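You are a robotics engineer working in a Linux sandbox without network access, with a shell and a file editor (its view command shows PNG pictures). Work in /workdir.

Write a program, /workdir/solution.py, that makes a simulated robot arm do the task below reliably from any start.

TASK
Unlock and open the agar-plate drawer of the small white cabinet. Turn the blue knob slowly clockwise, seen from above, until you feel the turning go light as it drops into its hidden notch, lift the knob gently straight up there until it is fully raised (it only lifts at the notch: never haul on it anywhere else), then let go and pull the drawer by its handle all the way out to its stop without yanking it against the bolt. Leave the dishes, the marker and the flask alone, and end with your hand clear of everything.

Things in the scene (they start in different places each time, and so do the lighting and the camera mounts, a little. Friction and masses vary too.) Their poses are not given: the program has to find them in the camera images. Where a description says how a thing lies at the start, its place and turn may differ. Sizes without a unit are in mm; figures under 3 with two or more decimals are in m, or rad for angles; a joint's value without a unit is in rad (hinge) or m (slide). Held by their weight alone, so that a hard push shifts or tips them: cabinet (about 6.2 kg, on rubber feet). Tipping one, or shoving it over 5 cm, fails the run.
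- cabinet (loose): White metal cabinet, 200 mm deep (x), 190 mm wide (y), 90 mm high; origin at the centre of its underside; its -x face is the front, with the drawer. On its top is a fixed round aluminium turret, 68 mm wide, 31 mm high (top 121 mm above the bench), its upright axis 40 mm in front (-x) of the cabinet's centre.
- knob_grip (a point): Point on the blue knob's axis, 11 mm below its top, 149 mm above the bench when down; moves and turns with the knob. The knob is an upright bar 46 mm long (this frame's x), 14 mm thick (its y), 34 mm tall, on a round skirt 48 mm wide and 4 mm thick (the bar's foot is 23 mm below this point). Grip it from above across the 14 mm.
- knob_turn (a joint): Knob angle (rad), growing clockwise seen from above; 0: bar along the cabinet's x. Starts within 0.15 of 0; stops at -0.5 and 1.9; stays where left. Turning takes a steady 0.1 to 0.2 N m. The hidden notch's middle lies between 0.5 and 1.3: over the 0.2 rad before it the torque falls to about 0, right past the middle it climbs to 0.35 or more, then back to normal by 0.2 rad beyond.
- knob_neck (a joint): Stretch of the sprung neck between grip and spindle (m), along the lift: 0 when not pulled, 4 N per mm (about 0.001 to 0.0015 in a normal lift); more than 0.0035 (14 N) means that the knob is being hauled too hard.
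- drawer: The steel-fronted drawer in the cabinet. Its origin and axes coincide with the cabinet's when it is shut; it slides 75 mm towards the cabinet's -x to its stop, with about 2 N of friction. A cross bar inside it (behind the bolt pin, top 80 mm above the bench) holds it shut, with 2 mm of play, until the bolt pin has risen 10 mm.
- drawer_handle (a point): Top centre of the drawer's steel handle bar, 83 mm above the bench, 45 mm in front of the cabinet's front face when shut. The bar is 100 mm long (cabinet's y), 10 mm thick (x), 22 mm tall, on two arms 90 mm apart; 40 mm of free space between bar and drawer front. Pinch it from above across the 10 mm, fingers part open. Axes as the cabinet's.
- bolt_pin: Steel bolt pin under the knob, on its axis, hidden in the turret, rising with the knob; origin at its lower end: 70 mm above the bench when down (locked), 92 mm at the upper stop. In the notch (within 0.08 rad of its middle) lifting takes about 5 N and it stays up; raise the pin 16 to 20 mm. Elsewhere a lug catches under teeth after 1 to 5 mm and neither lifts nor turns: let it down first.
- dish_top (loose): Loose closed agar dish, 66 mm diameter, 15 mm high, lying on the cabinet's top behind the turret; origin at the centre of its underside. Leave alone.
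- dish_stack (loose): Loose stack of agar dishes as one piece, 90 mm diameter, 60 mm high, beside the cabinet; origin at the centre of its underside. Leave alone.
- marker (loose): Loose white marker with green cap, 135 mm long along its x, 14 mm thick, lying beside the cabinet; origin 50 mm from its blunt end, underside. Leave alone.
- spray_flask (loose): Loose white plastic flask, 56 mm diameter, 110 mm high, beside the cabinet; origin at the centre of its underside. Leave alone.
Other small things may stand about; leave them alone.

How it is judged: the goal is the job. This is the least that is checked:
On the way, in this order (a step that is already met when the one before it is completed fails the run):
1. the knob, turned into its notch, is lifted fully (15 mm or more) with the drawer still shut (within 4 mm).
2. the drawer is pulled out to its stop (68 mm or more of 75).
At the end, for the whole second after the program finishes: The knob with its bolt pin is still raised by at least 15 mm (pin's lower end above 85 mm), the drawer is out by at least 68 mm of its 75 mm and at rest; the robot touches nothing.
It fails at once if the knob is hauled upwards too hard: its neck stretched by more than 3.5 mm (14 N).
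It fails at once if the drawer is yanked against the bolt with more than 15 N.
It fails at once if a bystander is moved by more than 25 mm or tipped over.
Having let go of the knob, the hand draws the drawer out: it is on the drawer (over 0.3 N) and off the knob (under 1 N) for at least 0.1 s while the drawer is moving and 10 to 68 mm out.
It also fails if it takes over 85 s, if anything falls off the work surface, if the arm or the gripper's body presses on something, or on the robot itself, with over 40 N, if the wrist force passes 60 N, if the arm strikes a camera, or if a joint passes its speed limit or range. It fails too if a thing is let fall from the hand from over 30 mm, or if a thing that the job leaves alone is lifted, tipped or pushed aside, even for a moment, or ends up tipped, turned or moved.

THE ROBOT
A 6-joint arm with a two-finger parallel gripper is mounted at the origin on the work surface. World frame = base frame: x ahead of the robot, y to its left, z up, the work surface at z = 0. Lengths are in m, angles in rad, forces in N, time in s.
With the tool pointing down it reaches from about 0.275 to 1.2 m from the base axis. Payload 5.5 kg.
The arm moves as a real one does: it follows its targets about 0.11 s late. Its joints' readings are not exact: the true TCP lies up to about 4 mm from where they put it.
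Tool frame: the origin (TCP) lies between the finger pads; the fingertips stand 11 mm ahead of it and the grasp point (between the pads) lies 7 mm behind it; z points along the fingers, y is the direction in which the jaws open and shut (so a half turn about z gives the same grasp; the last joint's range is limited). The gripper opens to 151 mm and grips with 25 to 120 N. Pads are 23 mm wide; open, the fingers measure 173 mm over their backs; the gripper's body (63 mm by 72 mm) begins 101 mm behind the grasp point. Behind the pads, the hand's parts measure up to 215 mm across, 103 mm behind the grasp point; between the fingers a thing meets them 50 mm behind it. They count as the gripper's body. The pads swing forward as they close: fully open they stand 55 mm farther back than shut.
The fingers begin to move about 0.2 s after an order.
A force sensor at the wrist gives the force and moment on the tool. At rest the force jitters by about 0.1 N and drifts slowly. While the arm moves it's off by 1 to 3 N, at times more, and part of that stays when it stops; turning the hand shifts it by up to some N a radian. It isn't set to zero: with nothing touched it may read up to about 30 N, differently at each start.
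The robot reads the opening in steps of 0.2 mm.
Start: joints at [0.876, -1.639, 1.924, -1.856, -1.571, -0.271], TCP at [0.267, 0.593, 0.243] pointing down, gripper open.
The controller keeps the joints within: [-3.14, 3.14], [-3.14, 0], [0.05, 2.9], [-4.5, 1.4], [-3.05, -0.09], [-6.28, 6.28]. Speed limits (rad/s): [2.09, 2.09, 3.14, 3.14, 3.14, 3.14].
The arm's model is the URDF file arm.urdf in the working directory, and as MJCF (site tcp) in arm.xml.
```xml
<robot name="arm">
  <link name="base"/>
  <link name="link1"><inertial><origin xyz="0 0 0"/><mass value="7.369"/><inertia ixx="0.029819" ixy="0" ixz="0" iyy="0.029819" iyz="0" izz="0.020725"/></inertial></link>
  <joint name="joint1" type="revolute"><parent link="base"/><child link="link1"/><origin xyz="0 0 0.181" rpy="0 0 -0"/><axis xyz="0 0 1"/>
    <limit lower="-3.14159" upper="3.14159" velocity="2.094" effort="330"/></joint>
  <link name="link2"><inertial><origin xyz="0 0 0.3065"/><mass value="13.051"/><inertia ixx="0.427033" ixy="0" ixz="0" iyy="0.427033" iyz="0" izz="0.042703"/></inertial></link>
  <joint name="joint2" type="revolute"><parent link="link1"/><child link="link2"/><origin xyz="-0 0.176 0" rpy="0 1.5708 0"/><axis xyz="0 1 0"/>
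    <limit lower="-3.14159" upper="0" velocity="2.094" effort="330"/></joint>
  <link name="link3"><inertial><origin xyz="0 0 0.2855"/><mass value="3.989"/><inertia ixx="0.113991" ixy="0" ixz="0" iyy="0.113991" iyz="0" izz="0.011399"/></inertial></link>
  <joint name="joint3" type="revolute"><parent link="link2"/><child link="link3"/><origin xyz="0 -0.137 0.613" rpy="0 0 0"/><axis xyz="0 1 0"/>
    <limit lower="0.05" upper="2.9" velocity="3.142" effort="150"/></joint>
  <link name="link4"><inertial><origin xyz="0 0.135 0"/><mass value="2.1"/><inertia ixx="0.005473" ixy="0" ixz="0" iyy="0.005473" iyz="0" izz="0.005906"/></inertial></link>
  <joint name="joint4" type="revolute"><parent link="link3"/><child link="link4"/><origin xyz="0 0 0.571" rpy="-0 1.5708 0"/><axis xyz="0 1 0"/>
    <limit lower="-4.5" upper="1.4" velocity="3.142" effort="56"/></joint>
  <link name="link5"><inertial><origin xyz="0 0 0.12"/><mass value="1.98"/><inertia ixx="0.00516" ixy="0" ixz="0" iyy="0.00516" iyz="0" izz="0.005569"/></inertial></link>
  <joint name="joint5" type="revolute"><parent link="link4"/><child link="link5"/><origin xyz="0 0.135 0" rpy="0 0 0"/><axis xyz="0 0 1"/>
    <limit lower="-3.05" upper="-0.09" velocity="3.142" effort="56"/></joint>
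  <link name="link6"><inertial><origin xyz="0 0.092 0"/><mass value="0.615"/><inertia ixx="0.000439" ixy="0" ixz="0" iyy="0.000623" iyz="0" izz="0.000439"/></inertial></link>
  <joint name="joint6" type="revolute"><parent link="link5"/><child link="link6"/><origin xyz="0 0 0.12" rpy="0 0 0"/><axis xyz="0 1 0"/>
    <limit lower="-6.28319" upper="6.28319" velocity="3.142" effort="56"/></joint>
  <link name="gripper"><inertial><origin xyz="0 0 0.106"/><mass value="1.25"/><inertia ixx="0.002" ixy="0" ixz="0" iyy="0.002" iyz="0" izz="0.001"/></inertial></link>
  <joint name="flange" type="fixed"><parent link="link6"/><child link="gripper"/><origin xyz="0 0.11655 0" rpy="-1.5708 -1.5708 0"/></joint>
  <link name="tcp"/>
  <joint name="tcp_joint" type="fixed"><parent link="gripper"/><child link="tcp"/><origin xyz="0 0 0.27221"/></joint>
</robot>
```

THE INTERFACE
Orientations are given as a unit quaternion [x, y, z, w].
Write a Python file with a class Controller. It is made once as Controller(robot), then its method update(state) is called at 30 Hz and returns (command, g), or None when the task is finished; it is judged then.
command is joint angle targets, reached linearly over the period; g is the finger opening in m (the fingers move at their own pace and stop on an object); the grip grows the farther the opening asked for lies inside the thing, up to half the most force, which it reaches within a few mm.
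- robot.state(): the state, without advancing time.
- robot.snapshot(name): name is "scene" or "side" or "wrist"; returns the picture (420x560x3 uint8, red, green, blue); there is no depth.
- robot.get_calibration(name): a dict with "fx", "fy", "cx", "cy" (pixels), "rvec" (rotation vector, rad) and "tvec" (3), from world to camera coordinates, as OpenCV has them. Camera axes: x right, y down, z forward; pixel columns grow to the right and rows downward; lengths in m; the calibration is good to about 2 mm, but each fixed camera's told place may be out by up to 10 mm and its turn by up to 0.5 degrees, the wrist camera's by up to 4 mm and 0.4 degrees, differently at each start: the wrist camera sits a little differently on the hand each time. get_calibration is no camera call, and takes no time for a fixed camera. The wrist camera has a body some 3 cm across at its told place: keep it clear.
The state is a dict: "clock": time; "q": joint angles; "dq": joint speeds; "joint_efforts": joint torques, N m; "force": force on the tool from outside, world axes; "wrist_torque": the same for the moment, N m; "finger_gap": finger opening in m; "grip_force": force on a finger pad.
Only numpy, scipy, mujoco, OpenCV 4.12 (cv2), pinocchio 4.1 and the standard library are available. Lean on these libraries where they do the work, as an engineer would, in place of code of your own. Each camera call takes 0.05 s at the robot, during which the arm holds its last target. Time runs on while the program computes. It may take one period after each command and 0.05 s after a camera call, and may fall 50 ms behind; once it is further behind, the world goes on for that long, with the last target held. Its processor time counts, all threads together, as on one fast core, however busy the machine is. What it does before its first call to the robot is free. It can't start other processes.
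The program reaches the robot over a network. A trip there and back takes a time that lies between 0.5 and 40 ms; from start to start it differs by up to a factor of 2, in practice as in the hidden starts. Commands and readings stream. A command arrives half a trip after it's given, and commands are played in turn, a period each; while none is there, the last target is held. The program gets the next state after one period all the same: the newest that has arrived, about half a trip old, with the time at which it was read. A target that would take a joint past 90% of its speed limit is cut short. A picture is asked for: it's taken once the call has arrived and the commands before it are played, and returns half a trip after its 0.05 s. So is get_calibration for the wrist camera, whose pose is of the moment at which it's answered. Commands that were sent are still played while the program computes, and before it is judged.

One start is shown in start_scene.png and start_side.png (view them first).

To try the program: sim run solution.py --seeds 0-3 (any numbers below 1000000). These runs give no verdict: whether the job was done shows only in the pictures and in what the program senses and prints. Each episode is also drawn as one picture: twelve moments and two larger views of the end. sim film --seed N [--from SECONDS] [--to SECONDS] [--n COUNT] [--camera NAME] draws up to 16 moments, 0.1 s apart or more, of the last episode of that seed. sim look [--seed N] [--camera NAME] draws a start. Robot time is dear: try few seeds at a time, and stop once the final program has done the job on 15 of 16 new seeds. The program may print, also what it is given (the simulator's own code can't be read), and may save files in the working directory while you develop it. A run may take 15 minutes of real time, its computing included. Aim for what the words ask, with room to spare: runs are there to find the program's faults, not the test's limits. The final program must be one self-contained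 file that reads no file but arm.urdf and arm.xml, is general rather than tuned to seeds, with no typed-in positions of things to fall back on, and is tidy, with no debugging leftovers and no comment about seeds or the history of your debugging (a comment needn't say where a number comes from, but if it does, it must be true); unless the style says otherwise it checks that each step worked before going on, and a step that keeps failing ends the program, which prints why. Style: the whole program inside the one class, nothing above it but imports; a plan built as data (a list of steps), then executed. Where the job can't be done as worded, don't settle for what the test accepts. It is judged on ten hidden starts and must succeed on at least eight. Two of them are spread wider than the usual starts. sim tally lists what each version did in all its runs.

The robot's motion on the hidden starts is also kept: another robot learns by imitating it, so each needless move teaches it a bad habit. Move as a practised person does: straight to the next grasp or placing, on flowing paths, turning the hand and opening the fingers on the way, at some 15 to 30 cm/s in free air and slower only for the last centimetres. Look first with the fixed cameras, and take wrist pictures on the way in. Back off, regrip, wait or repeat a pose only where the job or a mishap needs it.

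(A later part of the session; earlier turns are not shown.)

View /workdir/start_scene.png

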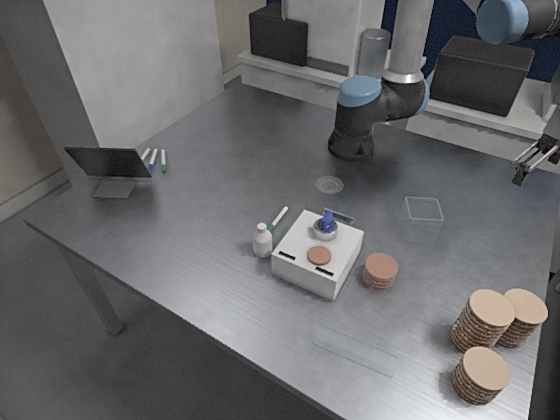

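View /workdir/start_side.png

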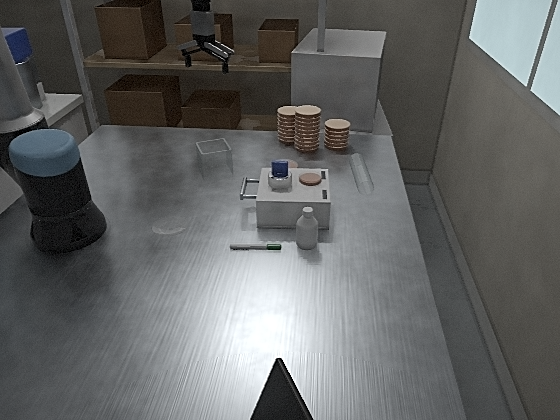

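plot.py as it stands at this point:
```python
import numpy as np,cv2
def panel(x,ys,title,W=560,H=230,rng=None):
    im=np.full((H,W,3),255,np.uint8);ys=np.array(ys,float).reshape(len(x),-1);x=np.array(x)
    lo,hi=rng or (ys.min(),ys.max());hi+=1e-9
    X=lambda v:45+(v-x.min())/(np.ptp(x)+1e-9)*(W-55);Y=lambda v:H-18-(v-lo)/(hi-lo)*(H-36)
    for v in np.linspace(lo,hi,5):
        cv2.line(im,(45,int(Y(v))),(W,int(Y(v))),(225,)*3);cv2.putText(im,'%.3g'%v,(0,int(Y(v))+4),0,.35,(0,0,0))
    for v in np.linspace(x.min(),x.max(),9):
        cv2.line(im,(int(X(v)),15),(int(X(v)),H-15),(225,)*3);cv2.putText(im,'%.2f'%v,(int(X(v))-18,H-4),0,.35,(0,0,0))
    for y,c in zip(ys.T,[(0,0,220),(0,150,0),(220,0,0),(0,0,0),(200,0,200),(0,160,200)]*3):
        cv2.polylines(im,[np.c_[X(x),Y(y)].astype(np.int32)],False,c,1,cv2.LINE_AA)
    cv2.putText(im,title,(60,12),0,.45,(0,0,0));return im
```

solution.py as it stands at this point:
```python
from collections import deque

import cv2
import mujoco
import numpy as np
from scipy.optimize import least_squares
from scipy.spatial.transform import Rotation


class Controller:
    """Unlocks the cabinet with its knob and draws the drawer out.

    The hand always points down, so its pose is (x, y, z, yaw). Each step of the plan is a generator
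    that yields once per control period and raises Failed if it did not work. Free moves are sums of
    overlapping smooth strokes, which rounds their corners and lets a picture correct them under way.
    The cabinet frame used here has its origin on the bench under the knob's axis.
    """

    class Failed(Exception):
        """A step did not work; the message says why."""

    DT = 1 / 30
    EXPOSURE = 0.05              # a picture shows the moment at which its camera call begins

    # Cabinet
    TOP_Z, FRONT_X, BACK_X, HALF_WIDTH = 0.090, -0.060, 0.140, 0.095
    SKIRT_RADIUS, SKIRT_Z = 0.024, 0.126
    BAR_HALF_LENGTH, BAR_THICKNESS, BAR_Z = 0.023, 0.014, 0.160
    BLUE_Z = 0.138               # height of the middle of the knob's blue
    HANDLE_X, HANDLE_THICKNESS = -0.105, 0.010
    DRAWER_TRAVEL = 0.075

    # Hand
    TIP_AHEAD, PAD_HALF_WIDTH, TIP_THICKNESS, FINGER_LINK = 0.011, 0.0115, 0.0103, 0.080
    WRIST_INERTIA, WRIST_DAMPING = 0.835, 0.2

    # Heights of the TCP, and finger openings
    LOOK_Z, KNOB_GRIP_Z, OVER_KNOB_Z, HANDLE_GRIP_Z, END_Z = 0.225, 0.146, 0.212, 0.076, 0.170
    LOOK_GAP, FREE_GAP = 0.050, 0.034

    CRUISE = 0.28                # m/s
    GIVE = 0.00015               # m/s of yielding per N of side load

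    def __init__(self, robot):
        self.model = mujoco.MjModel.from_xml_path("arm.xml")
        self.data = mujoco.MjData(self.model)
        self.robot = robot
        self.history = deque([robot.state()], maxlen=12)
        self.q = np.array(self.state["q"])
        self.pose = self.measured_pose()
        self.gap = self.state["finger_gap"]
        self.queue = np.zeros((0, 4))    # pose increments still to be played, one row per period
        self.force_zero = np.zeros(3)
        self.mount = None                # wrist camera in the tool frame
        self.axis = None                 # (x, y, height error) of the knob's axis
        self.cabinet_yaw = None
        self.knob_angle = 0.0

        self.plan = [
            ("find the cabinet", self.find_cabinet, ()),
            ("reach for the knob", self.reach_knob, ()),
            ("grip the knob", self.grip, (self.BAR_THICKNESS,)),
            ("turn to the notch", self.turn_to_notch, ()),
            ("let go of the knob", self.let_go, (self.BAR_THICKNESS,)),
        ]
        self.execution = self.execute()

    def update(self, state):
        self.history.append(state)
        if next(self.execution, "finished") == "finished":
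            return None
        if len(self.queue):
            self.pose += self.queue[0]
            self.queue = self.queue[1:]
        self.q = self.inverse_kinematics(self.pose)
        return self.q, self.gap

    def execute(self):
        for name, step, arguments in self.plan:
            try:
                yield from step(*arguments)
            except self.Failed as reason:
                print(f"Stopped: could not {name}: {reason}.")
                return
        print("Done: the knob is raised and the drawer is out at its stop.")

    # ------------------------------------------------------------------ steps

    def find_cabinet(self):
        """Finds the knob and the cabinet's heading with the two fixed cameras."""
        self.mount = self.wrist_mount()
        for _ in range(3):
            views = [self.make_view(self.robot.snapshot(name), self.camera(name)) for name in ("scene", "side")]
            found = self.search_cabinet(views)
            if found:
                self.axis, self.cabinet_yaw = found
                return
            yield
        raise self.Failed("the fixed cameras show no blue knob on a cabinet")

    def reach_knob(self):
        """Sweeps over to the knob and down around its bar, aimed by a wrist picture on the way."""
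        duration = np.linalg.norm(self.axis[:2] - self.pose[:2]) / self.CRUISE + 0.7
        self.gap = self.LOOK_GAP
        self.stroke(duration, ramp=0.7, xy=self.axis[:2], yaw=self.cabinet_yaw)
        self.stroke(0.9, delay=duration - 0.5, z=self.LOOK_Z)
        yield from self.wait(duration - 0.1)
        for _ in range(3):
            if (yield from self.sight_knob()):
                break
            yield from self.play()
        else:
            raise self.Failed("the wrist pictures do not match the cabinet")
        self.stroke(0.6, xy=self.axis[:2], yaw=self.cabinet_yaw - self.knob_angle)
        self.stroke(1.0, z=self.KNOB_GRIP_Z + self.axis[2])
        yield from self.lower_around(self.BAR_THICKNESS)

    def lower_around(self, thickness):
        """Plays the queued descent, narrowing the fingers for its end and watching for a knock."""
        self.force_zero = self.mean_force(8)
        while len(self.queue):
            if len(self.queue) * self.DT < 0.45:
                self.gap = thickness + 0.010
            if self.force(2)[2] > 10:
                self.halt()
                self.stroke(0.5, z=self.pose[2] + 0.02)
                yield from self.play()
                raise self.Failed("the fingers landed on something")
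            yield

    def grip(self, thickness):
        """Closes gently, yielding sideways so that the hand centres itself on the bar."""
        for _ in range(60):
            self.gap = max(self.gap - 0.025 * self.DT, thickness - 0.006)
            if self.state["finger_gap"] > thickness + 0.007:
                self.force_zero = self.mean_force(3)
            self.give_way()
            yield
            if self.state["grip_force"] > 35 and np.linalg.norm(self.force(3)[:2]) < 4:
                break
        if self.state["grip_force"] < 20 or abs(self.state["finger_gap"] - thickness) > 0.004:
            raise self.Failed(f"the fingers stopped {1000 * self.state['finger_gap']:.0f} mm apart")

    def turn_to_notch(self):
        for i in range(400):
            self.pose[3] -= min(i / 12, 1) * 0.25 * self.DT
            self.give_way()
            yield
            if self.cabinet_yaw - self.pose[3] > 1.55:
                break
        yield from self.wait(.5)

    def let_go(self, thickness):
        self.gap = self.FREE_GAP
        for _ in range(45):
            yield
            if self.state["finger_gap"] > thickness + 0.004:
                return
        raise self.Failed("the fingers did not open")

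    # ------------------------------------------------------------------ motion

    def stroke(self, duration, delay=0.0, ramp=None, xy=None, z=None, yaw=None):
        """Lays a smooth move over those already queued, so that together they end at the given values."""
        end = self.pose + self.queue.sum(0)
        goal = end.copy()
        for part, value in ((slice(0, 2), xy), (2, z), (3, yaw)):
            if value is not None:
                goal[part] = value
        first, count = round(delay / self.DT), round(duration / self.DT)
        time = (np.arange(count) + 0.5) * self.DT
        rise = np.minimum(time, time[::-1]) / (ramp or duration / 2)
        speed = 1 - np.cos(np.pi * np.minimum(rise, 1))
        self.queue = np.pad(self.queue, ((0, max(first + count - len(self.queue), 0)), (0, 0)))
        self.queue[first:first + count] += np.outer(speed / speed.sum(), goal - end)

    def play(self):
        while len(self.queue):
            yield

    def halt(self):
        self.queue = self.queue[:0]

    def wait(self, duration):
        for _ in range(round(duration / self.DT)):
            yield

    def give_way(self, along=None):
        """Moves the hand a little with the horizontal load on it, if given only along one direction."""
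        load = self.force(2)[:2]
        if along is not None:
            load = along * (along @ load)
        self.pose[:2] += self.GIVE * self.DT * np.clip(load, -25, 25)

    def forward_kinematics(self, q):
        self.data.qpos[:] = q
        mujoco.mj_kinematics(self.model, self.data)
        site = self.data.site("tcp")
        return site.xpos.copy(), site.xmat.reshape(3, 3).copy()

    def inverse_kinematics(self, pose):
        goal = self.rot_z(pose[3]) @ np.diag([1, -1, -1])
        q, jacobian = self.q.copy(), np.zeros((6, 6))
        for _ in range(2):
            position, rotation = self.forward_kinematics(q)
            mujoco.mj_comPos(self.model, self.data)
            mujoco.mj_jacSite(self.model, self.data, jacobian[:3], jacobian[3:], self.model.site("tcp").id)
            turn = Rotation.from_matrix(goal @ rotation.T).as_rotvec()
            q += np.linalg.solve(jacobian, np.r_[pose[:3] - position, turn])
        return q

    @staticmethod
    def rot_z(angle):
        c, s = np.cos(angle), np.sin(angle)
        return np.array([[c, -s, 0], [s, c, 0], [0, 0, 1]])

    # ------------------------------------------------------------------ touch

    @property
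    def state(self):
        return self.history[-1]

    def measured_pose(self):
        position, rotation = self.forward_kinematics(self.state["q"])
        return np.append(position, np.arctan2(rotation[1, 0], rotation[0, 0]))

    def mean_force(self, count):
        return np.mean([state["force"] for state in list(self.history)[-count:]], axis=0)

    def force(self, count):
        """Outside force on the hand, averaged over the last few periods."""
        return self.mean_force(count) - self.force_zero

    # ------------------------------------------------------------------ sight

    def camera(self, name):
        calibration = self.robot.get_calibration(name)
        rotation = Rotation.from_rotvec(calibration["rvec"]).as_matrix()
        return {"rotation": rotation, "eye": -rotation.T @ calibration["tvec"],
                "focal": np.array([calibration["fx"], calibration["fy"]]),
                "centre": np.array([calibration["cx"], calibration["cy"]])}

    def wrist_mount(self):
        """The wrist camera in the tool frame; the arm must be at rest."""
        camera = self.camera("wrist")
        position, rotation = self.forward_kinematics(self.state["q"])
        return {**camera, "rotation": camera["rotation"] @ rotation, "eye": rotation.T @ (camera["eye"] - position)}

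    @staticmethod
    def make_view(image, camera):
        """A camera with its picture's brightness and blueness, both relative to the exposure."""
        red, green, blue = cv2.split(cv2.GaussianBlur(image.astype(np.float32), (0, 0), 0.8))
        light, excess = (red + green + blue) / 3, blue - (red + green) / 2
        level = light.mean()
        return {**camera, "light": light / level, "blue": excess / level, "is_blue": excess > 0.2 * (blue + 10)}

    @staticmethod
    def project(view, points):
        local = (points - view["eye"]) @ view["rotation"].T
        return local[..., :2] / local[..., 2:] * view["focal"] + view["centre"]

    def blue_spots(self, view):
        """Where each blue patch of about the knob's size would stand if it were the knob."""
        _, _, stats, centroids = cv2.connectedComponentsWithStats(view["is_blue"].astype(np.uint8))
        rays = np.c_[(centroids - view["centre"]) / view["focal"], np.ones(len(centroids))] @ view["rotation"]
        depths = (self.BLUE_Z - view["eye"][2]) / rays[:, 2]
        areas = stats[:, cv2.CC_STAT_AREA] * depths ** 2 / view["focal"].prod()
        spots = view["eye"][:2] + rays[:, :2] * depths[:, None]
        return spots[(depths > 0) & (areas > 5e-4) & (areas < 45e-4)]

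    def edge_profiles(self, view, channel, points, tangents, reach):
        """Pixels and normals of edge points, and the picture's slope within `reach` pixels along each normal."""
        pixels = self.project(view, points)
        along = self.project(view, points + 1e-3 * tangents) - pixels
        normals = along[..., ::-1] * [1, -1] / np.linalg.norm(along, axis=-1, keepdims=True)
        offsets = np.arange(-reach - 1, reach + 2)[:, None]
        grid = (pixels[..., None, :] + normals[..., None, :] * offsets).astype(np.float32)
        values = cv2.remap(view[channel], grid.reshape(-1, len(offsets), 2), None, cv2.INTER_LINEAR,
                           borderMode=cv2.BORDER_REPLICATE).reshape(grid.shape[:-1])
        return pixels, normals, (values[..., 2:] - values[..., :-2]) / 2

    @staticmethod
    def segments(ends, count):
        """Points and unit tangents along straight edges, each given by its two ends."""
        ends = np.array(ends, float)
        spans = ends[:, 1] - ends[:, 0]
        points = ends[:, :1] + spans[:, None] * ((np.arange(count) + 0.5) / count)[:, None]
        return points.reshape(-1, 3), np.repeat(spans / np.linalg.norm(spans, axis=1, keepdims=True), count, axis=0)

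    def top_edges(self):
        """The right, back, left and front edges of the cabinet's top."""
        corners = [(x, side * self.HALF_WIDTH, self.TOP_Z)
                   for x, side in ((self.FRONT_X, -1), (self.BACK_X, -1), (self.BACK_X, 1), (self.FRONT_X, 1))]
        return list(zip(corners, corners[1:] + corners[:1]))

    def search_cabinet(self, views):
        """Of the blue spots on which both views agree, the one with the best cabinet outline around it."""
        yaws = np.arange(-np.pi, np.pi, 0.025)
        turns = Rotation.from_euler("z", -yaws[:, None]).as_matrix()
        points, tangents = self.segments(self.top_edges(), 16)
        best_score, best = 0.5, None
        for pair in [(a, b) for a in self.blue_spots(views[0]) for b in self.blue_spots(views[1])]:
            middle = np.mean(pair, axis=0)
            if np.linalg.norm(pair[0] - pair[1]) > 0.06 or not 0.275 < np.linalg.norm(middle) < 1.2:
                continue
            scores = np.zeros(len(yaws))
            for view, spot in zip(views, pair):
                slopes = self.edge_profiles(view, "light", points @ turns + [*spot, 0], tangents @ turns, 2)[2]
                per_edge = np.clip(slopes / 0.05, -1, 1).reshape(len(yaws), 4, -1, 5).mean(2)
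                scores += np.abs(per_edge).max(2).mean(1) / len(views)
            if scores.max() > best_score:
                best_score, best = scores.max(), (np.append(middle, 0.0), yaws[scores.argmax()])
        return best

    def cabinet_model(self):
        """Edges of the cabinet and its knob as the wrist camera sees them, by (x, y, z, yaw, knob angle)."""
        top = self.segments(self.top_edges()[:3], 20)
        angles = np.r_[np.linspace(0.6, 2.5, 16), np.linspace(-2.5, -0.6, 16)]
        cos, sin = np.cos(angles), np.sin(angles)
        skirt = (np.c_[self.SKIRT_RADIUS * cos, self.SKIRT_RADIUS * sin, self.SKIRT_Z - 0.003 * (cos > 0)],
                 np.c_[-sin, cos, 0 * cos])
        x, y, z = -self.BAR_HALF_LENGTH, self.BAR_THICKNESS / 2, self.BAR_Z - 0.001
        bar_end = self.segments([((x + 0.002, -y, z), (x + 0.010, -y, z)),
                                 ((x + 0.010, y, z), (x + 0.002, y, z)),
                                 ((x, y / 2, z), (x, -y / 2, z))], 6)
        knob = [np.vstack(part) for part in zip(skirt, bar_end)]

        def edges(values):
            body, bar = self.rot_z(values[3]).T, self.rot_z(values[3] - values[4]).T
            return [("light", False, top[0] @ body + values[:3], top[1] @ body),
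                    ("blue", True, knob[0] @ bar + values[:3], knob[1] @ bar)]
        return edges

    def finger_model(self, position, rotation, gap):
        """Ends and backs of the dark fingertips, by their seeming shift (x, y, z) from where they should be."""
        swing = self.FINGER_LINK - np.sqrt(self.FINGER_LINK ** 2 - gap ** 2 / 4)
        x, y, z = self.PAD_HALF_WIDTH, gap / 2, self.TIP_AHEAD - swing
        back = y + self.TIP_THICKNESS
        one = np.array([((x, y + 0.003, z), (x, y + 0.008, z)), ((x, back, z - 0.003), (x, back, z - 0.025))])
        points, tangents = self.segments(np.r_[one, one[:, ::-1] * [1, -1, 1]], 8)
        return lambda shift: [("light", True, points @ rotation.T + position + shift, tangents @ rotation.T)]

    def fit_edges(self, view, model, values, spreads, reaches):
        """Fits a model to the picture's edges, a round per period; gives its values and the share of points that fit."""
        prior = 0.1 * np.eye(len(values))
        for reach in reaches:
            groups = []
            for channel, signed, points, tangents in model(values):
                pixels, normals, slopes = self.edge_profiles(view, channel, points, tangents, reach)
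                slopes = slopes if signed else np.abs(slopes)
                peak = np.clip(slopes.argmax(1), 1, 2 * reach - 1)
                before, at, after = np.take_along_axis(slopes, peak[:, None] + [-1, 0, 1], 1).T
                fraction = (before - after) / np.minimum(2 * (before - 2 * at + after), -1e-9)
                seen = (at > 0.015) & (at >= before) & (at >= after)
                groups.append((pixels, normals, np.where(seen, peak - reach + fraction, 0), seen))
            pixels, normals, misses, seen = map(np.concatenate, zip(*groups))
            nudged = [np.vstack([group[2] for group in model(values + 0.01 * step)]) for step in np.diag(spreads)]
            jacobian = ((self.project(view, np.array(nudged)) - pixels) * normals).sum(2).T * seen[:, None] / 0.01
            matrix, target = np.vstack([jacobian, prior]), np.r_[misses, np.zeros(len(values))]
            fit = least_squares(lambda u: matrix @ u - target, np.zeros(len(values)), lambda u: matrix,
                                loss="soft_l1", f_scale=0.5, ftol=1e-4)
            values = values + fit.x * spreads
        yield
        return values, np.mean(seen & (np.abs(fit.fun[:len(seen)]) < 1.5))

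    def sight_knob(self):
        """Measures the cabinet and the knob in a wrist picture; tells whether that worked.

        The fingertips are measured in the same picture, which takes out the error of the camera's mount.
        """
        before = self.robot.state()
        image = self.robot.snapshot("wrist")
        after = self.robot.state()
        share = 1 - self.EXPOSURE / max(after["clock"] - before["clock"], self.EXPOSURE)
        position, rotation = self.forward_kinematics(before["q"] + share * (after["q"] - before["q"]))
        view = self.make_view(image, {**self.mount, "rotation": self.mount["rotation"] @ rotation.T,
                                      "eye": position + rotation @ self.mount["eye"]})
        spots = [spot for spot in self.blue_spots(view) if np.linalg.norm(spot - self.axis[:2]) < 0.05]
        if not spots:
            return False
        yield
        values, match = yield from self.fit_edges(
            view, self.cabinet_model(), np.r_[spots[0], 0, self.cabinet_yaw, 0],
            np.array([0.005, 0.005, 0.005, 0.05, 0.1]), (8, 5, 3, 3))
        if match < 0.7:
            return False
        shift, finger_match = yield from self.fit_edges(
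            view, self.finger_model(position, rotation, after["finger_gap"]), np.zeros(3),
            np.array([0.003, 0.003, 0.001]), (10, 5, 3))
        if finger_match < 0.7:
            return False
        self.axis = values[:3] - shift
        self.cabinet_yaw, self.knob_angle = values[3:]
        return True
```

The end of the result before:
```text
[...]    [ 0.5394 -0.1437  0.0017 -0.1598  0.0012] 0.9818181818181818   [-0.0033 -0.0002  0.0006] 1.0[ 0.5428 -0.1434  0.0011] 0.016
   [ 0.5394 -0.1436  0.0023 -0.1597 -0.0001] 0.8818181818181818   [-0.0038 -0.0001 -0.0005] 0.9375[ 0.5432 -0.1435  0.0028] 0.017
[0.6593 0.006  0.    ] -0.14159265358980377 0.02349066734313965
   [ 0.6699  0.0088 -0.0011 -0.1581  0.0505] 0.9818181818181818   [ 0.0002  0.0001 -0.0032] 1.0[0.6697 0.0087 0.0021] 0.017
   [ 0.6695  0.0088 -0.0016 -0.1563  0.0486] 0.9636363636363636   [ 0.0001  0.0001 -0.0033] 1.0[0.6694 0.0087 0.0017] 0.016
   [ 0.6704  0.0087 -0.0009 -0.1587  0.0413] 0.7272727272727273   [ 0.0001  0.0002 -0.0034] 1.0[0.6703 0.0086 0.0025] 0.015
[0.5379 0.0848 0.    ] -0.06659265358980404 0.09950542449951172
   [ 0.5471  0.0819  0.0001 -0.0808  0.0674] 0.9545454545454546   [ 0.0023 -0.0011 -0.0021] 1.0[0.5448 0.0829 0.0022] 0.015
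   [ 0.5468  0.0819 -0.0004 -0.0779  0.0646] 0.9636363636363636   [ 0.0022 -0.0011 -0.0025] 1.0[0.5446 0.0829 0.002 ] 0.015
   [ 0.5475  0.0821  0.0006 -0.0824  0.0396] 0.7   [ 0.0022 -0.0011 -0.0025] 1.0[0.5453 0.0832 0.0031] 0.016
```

```bash
cd /workdir; sed -i 's/0.0115, 0.0103/0.0115, 0.010/' solution.py; cat > wrap.txt <<'E'

import pickle,time
_C=Controller
class Controller(_C):
    def __init__(s,robot):
        s.log=[];s.pics=[];s.stepname=''
        class R:
            def state(_):return robot.state()
            def get_calibration(_,n):return robot.get_calibration(n)
            def snapshot(_,n):
                im=robot.snapshot(n);s.pics.append((n,im));return im
        super().__init__(R())
        def w(n,f):
            def g(*a):
                s.stepname=n;s.marks.append((n,round(s.state['clock'],2)));yield from f(*a)
            return g
        s.marks=[];s.plan=[(n,w(n,f),a) for n,f,a in s.plan];s.fits=[]
    def fit_edges(s,*a):
        r=yield from super().fit_edges(*a);s.fits.append(np.round(np.r_[r],4).tolist());return r
    def update(s,st):
        r=super().update(st)
        s.log.append(dict(st,pose=s.pose.copy(),g=s.gap,step=s.stepname,f0=s.force_zero.copy(),meas=s.measured_pose()))
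        if r is None:
            n='data/r_%d.pkl'%(time.time()*1000%1e9);print(n,s.fits,[t for _,t in s.marks])
            end=[(k,s.robot.snapshot(k),s.camera(k)) for k in('wrist','side')]
            pickle.dump(dict(log=s.log,pics=s.pics,end=end,yaw=s.cabinet_yaw,axis=s.axis,ka=s.knob_angle,fits=s.fits),open(n,'wb'))
        return r
E
cat solution.py wrap.txt > dev.py; sim run dev.py --seeds 0-2
cat > pl.py <<'E'
import sys,pickle,glob
from plot import *
rows=[]
for f in sorted(glob.glob('data/r_*'))[-int(sys.argv[1]):]:
    d=pickle.load(open(f,'rb'));L=d['log'];g=lambda k:np.array([l[k] for l in L]);T=g('clock');S=g('step')
    F=g('force')-g('f0');Y=g('meas')[:,3];Ft=np.c_[F[:,0]*np.cos(Y)+F[:,1]*np.sin(Y),-F[:,0]*np.sin(Y)+F[:,1]*np.cos(Y),F[:,2]]
    a=(S=='grip the knob')|(S=='turn to the notch')|(S=='lift the knob');t=S=='turn to the notch';ang=d['yaw']-Y
    dq=g('dq')[:,5];e=g('joint_efforts')[:,5];ec=e-.835*np.gradient(dq,T)-.2*dq;M=g('wrist_torque')[:,2]
    rows.append(np.hstack([panel(T[a],Ft[a],'F hand'),panel(ang[t],np.c_[e,ec,M-M[t][0]][t],'torque e, ec, Mz'),panel(T[a],np.c_[(g('pose')-g('pose')[a][0])[:,:2]*1e3,g('finger_gap')*1e3-14,g('grip_force')/10][a],'shift, gap-14, grip/10')]))
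cv2.imwrite('t.png',np.vstack(rows))
E
python pl.py 3
```

View /workdir/t.png

```text
seed 0: ran (14.28 s)
  peaks (forces smoothed over 0.04 s; joint_speed as a share of its limit): {'wrist_N': 8.37, 'joint_speed': 0.25}
  printed:
    Done: the knob is raised and the drawer is out at its stop.
    data/r_225413658.pkl [[0.6259, 0.0672, 0.0032, -0.1861, -0.1548, 0.9455], [-0.0021, -0.0003, 0.0026, 1.0]] [0.0, 0.0, 4.2, 4.93, 12.5]
seed 1: ran (12.9 s)
  peaks (forces smoothed over 0.04 s; joint_speed as a share of its limit): {'wrist_N': 7.15, 'joint_speed': 0.24}
  printed:
    Done: the knob is raised and the drawer is out at its stop.
    data/r_225409099.pkl [[0.5658, 0.2257, 0.0031, 0.1891, 0.0813, 1.0], [-0.0016, 0.0025, 0.0029, 1.0]] [0.0, 0.0, 3.71, 4.47, 11.07]
seed 2: ran (14.24 s)
  peaks (forces smoothed over 0.04 s; joint_speed as a share of its limit): {'wrist_N': 7.43, 'joint_speed': 0.3}
  printed:
    Done: the knob is raised and the drawer is out at its stop.
    data/r_225413990.pkl [[0.5394, -0.1435, 0.0022, -0.1596, 0.0011, 0.9909], [-0.0027, -0.0003, 0.0015, 1.0]] [0.0, 0.0, 4.72, 5.49, 12.43]
seed 0 drawn, picture: /workdir/pics/film_17_0.png
seed 1 drawn, picture: /workdir/pics/film_17_1.png
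seed 2 drawn, picture: /workdir/pics/film_17_2.png
3 run
```

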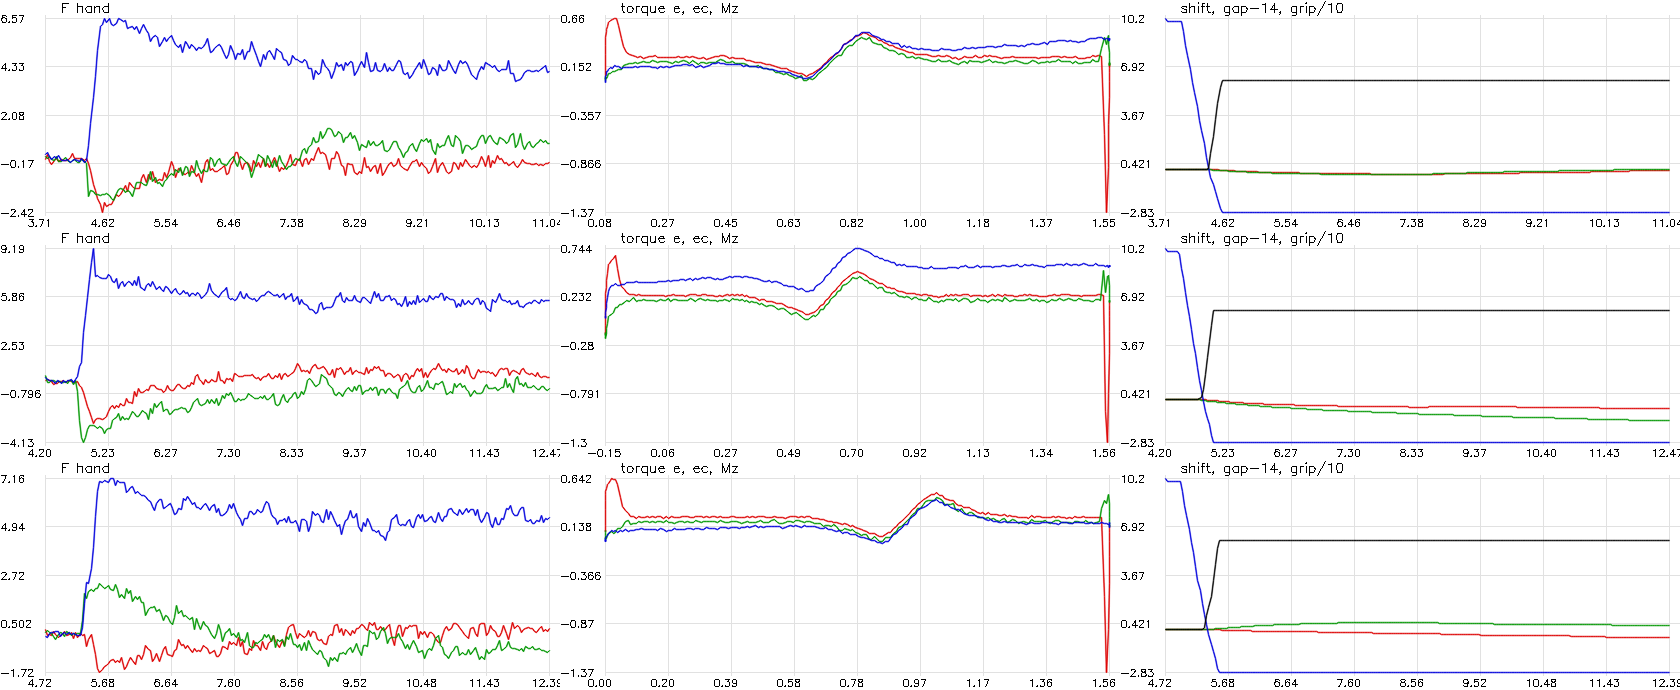

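```bash
cd /workdir; cat > p2.py <<'E'
import sys,pickle,glob
from plot import *
rows=[]
for f in sorted(glob.glob('data/r_*'))[-3:]:
    d=pickle.load(open(f,'rb'));L=d['log'];g=lambda k:np.array([l[k] for l in L]);T=g('clock');S=g('step')
    Y=g('meas')[:,3];t=S=='turn to the notch';ang=d['yaw']-Y
    dq=g('dq')[:,5];e=g('joint_efforts')[:,5];ec=e-.835*np.gradient(dq,T)-.2*dq;M=g('wrist_torque')[:,2]
    k=np.where(t&(ang>.3)&(ang<1.45))[0];m=ang[k[ec[k].argmin()]];w=t&(abs(ang-m)<.4)
    i=np.where(t)[0]
    rows.append(np.hstack([panel(ang[w]-m,np.c_[e-.05,M-M[w][0]+ec[w][0]][w],'',W=800,H=350),panel(T[i[:40]],np.c_[e,ec,M-M[i[0]],dq][i[:40]],'start',W=400,H=350),panel(T[i[-30:]],np.c_[ec,M-M[i[-30]]+ec[i[-30]],dq][i[-30:]],'end',W=400,H=350)]))
    print(np.unique(np.diff(T[t]).round(4),return_counts=True),np.median((g('pose')[:,3]-Y)[w])/.25)
cv2.imwrite('t.png',np.vstack(rows))
E
python p2.py
```

View /workdir/t.png

View /workdir/pics/film_17_0.png

```text
(array([0.0333, 0.0334]), array([131,  66])) -0.16600023775846343
(array([0.0333, 0.0334]), array([150,  76])) -0.15742381218373058
(array([0.0333, 0.0334]), array([138,  69])) -0.1659246542830528
```

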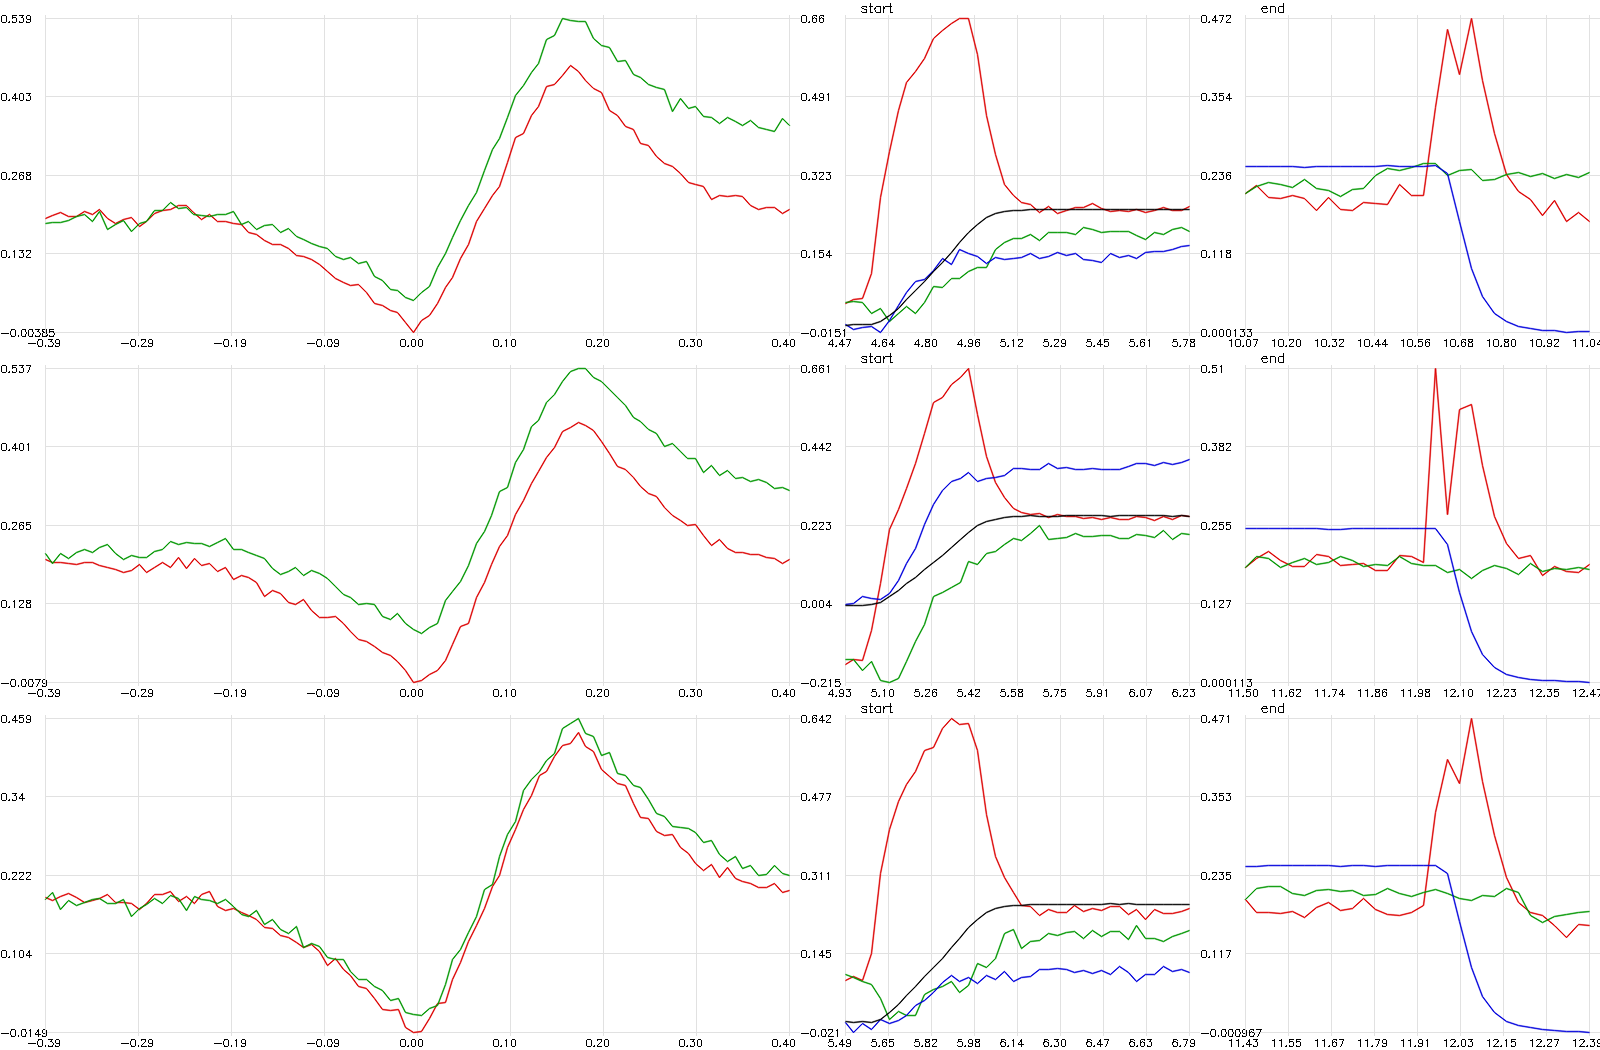

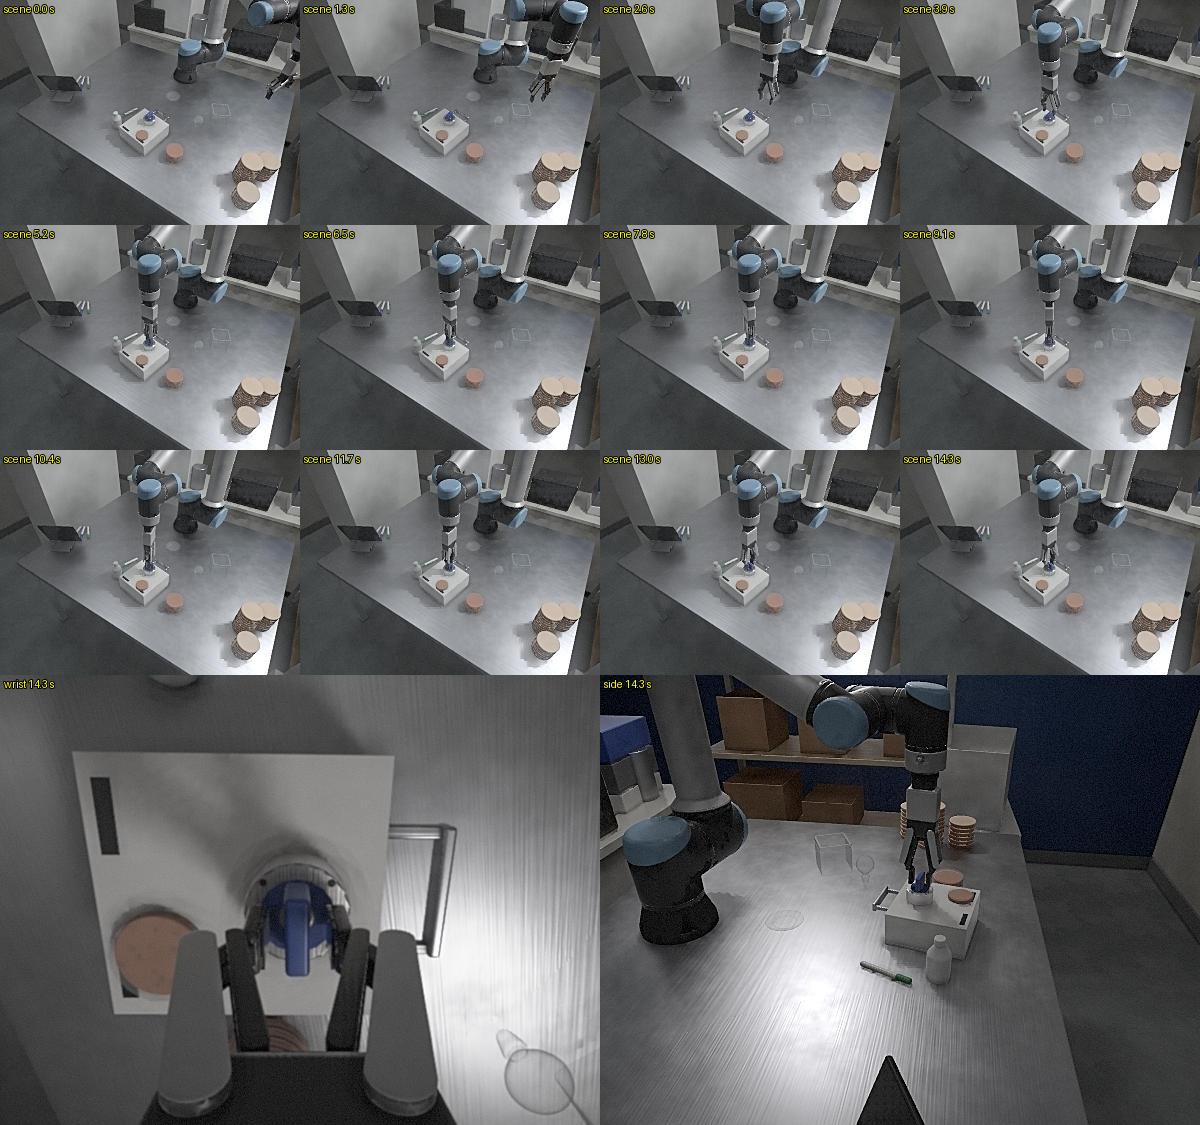

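```bash
cd /workdir; cat > ed.py <<'E'
s=open('solution.py').read()
s=s.replace('''            ("let go of the knob", self.let_go, (self.BAR_THICKNESS,)),
''','''            ("lift the knob", self.lift_knob, ()),
            ("let go of the knob", self.let_go, (self.BAR_THICKNESS,)),
            ("reach for the handle", self.reach_handle, ()),
            ("grip the handle", self.grip, (self.HANDLE_THICKNESS,)),
            ("pull the drawer", self.pull_drawer, ()),
            ("let go of the handle", self.let_go, (self.HANDLE_THICKNESS,)),
            ("move clear", self.move_clear, ()),
''')
a=s.index('    def turn_to_notch');b=s.index('    def let_go')
s=s[:a]+'''    def turn_to_notch(self):
        """Turns clockwise until the torque has dipped and starts to climb.

        The torque is read from the last joint, at a steady speed: the wrist sensor's moment
        drifts too much as the hand turns.
        """
        recent = deque(maxlen=2)
        speed, normal, lightest, lightest_yaw = 0.0, 0.0, np.inf, None
        cruising = 0
        while self.cabinet_yaw - self.pose[3] < self.LAST_NOTCH + 0.25:
            speed = min(speed + 0.7 * self.DT, self.TURN_SPEED)
            self.pose[3] -= speed * self.DT
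            self.give_way()
            yield
            steady = abs(self.state["dq"][5] - self.TURN_SPEED) < 0.006
            cruising = cruising + 1 if steady else 0
            if cruising < 3:
                continue
            recent.append(self.state["joint_efforts"][5] - self.WRIST_DAMPING * self.TURN_SPEED)
            torque = np.mean(recent)
            if torque > 0.9:
                raise self.Failed("the knob is stuck")
            if torque < min(lightest, normal / 2):
                lightest, lightest_yaw = torque, self.measured_pose()[3]
            if torque > lightest + 0.03:
                self.stroke(0.1, yaw=lightest_yaw - self.WIND_UP)
                yield from self.wait(0.2)
                return
            normal = max(normal, torque)
        raise self.Failed("the turning never went light")

    def lift_knob(self):
        """Lifts at the notch; if the lug catches, lets the knob down and tries just beside that angle."""
        height, yaw = self.pose[2:]
        for offset in (0.0, 0.06, -0.06):
            if offset:
                self.stroke(0.6, yaw=yaw + offset)
                yield from self.wait(0.8)
            if (yield from self.raise_pin()):
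                return
            self.stroke(0.8, ramp=0.05, z=height)
            yield from self.wait(1.0)
        raise self.Failed("it catches on the teeth at and around the notch")

    def raise_pin(self):
        """Rises, slowly while the lug may still catch; tells whether the pin came all the way up."""
        start, preload = self.pose[2], self.force(4)[2]
        while True:
            load = self.force(2)[2]
            pin = self.pose[2] - start - (preload - load) / self.NECK_STIFFNESS
            if -load > self.LIFT_LIMIT:
                return False
            if pin > self.PIN_RISE:
                return True
            self.pose[2] += self.DT * np.interp(pin, [0.006, 0.009, 0.015, 0.019], [0.005, 0.015, 0.015, 0.005])
            self.give_way()
            yield

    def reach_handle(self):
        """Arcs up off the knob and down around the handle, finishing the hand's quarter turn on the way."""
        handle = self.pose[:2] + self.rot_z(self.cabinet_yaw)[:2, 0] * self.HANDLE_X
        self.stroke(0.6, z=self.OVER_KNOB_Z + self.axis[2])
        self.stroke(0.9, delay=0.35, xy=handle, yaw=self.cabinet_yaw - np.pi / 2)
        self.stroke(1.2, delay=0.75, z=self.HANDLE_GRIP_Z + self.axis[2])
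        yield from self.wait(0.8)
        yield from self.lower_around(self.HANDLE_THICKNESS)

    def pull_drawer(self):
        """Draws the drawer out, slowly where the bolt or the stop may meet it, until it feels the stop."""
        outward, across = -self.rot_z(self.cabinet_yaw)[:2, :2].T
        start = self.pose[:2].copy()
        while True:
            travel = (self.pose[:2] - start) @ outward
            speed = np.interp(travel, [0.005, 0.020, 0.052, 0.073], [0.008, 0.08, 0.08, 0.008])
            if -self.force(2)[:2] @ outward > (self.PULL_LIMIT if speed < 0.02 else 2 * self.PULL_LIMIT):
                break
            if travel > self.DRAWER_TRAVEL + 0.010:
                raise self.Failed("no stop was felt, so the handle must have slipped")
            self.pose[:2] += outward * speed * self.DT
            self.give_way(across)
            yield
        if travel < self.DRAWER_TRAVEL - 0.003:
            self.stroke(0.2, xy=self.measured_pose()[:2] - 0.001 * outward)
            yield from self.play()
            raise self.Failed(f"it is held after {1000 * travel:.0f} mm")

'''+s[b:]
s=s.replace('''    # ------------------------------------------------------------------ motion
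''','''    def move_clear(self):
        self.stroke(0.8, z=self.END_Z)
        yield from self.wait(1.0)
        if abs(self.measured_pose()[2] - self.END_Z) > 0.005:
            raise self.Failed("the hand did not rise")

    # ------------------------------------------------------------------ motion
''')
s=s.replace('''    WRIST_INERTIA, WRIST_DAMPING = 0.835, 0.2
''','''    WRIST_DAMPING = 0.2          # N m per rad/s in the last joint
''')
s=s.replace('''    DRAWER_TRAVEL = 0.075
''','''    DRAWER_TRAVEL = 0.075
    LAST_NOTCH = 1.3
    NECK_STIFFNESS = 4000
''')
s=s.replace('''side load
''','''side load
    TURN_SPEED = 0.2             # rad/s
    WIND_UP = 0.055              # rad from the lightest torque to where the hand holds the knob in its notch
    PIN_RISE = 0.0187
    LIFT_LIMIT, PULL_LIMIT = 8.5, 7.0
''',1)
open('solution.py','w').write(s)
E
python ed.py; cat solution.py wrap.txt > dev.py; sim run dev.py --seeds 3-5
cat > pl.py <<'E'
import sys,pickle,glob
from plot import *
rows=[]
for f in (sorted(glob.glob('data/r_*'))[-int(sys.argv[1]):] if sys.argv[1].isdigit() else sys.argv[1:]):
    d=pickle.load(open(f,'rb'));L=d['log'];g=lambda k:np.array([l[k] for l in L]);T=g('clock');S=g('step')
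    F=g('force')-g('f0');P=g('meas');Y=P[:,3];Ft=np.c_[F[:,0]*np.cos(Y)+F[:,1]*np.sin(Y),-F[:,0]*np.sin(Y)+F[:,1]*np.cos(Y),F[:,2]]
    t=S=='turn to the notch';ang=d['yaw']-Y;e=g('joint_efforts')[:,5]-.2*g('dq')[:,5]
    l=(S=='lift the knob')|(S=='let go of the knob');p=(S=='pull the drawer')|(S=='let go of the handle');W=340
    r=[panel(T,Ft,f[5:],W=W),panel(ang[t],e[t],'torque',W=W,rng=(-.05,.3))]
    r.append(panel((P[l,2]-P[l,2][0])*1e3,np.c_[Ft,e*10][l],'lift',W=W) if l.any() else r[0])
    r.append(panel(np.linalg.norm(P[p,:2]-P[p,:2][0],axis=1)*1e3,Ft[p],'pull',W=W) if p.any() else r[0])
    r.append(panel(T,np.linalg.norm(np.gradient(P[:,:3],T,axis=0),axis=1),'speed',W=W))
    rows.append(np.hstack(r))
cv2.imwrite('t.png',np.vstack(rows))
E
python pl.py 3
```

View /workdir/t.png

```text
seed 3: ran (20.91 s)
  peaks (forces smoothed over 0.04 s; joint_speed as a share of its limit): {'wrist_N': 24.18, 'joint_speed': 0.26}
  printed:
    Stopped: could not grip the handle: the fingers stopped 6 mm apart.
    data/r_225544560.pkl [[0.6479, -0.0773, 0.0041, 0.04, -0.1399, 0.9909], [0.0004, 0.0002, 0.0041, 1.0]] [0.0, 0.0, 4.72, 5.49, 12.89, 15.72, 16.02, 17.96]
seed 4: ran (19.3 s)
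  peaks (forces smoothed over 0.04 s; joint_speed as a share of its limit): {'wrist_N': 19.1, 'joint_speed': 0.25}
  printed:
    Stopped: could not grip the handle: the fingers stopped 6 mm apart.
    data/r_225539455.pkl [[0.6697, 0.0089, -0.0017, -0.1574, 0.0482, 0.9273], [0.0008, -0.0, -0.0014, 1.0]] [0.0, 0.0, 4.48, 5.22, 11.52, 14.32, 14.62, 16.55]
seed 5: ran (16.27 s)
  peaks (forces smoothed over 0.04 s; joint_speed as a share of its limit): {'wrist_N': 27.33, 'joint_speed': 0.56}
  printed:
    Stopped: could not grip the handle: the fingers stopped 6 mm apart.
    data/r_225536791.pkl [[0.5468, 0.082, -0.0004, -0.0758, 0.0732, 0.9455], [0.0029, -0.0011, -0.0004, 1.0]] [0.0, 0.0, 4.0, 4.73, 8.3, 11.17, 11.47, 13.4]
seed 3 drawn, picture: /workdir/pics/film_20_3.png
seed 4 drawn, picture: /workdir/pics/film_20_4.png
seed 5 drawn, picture: /workdir/pics/film_20_5.png
3 run
```

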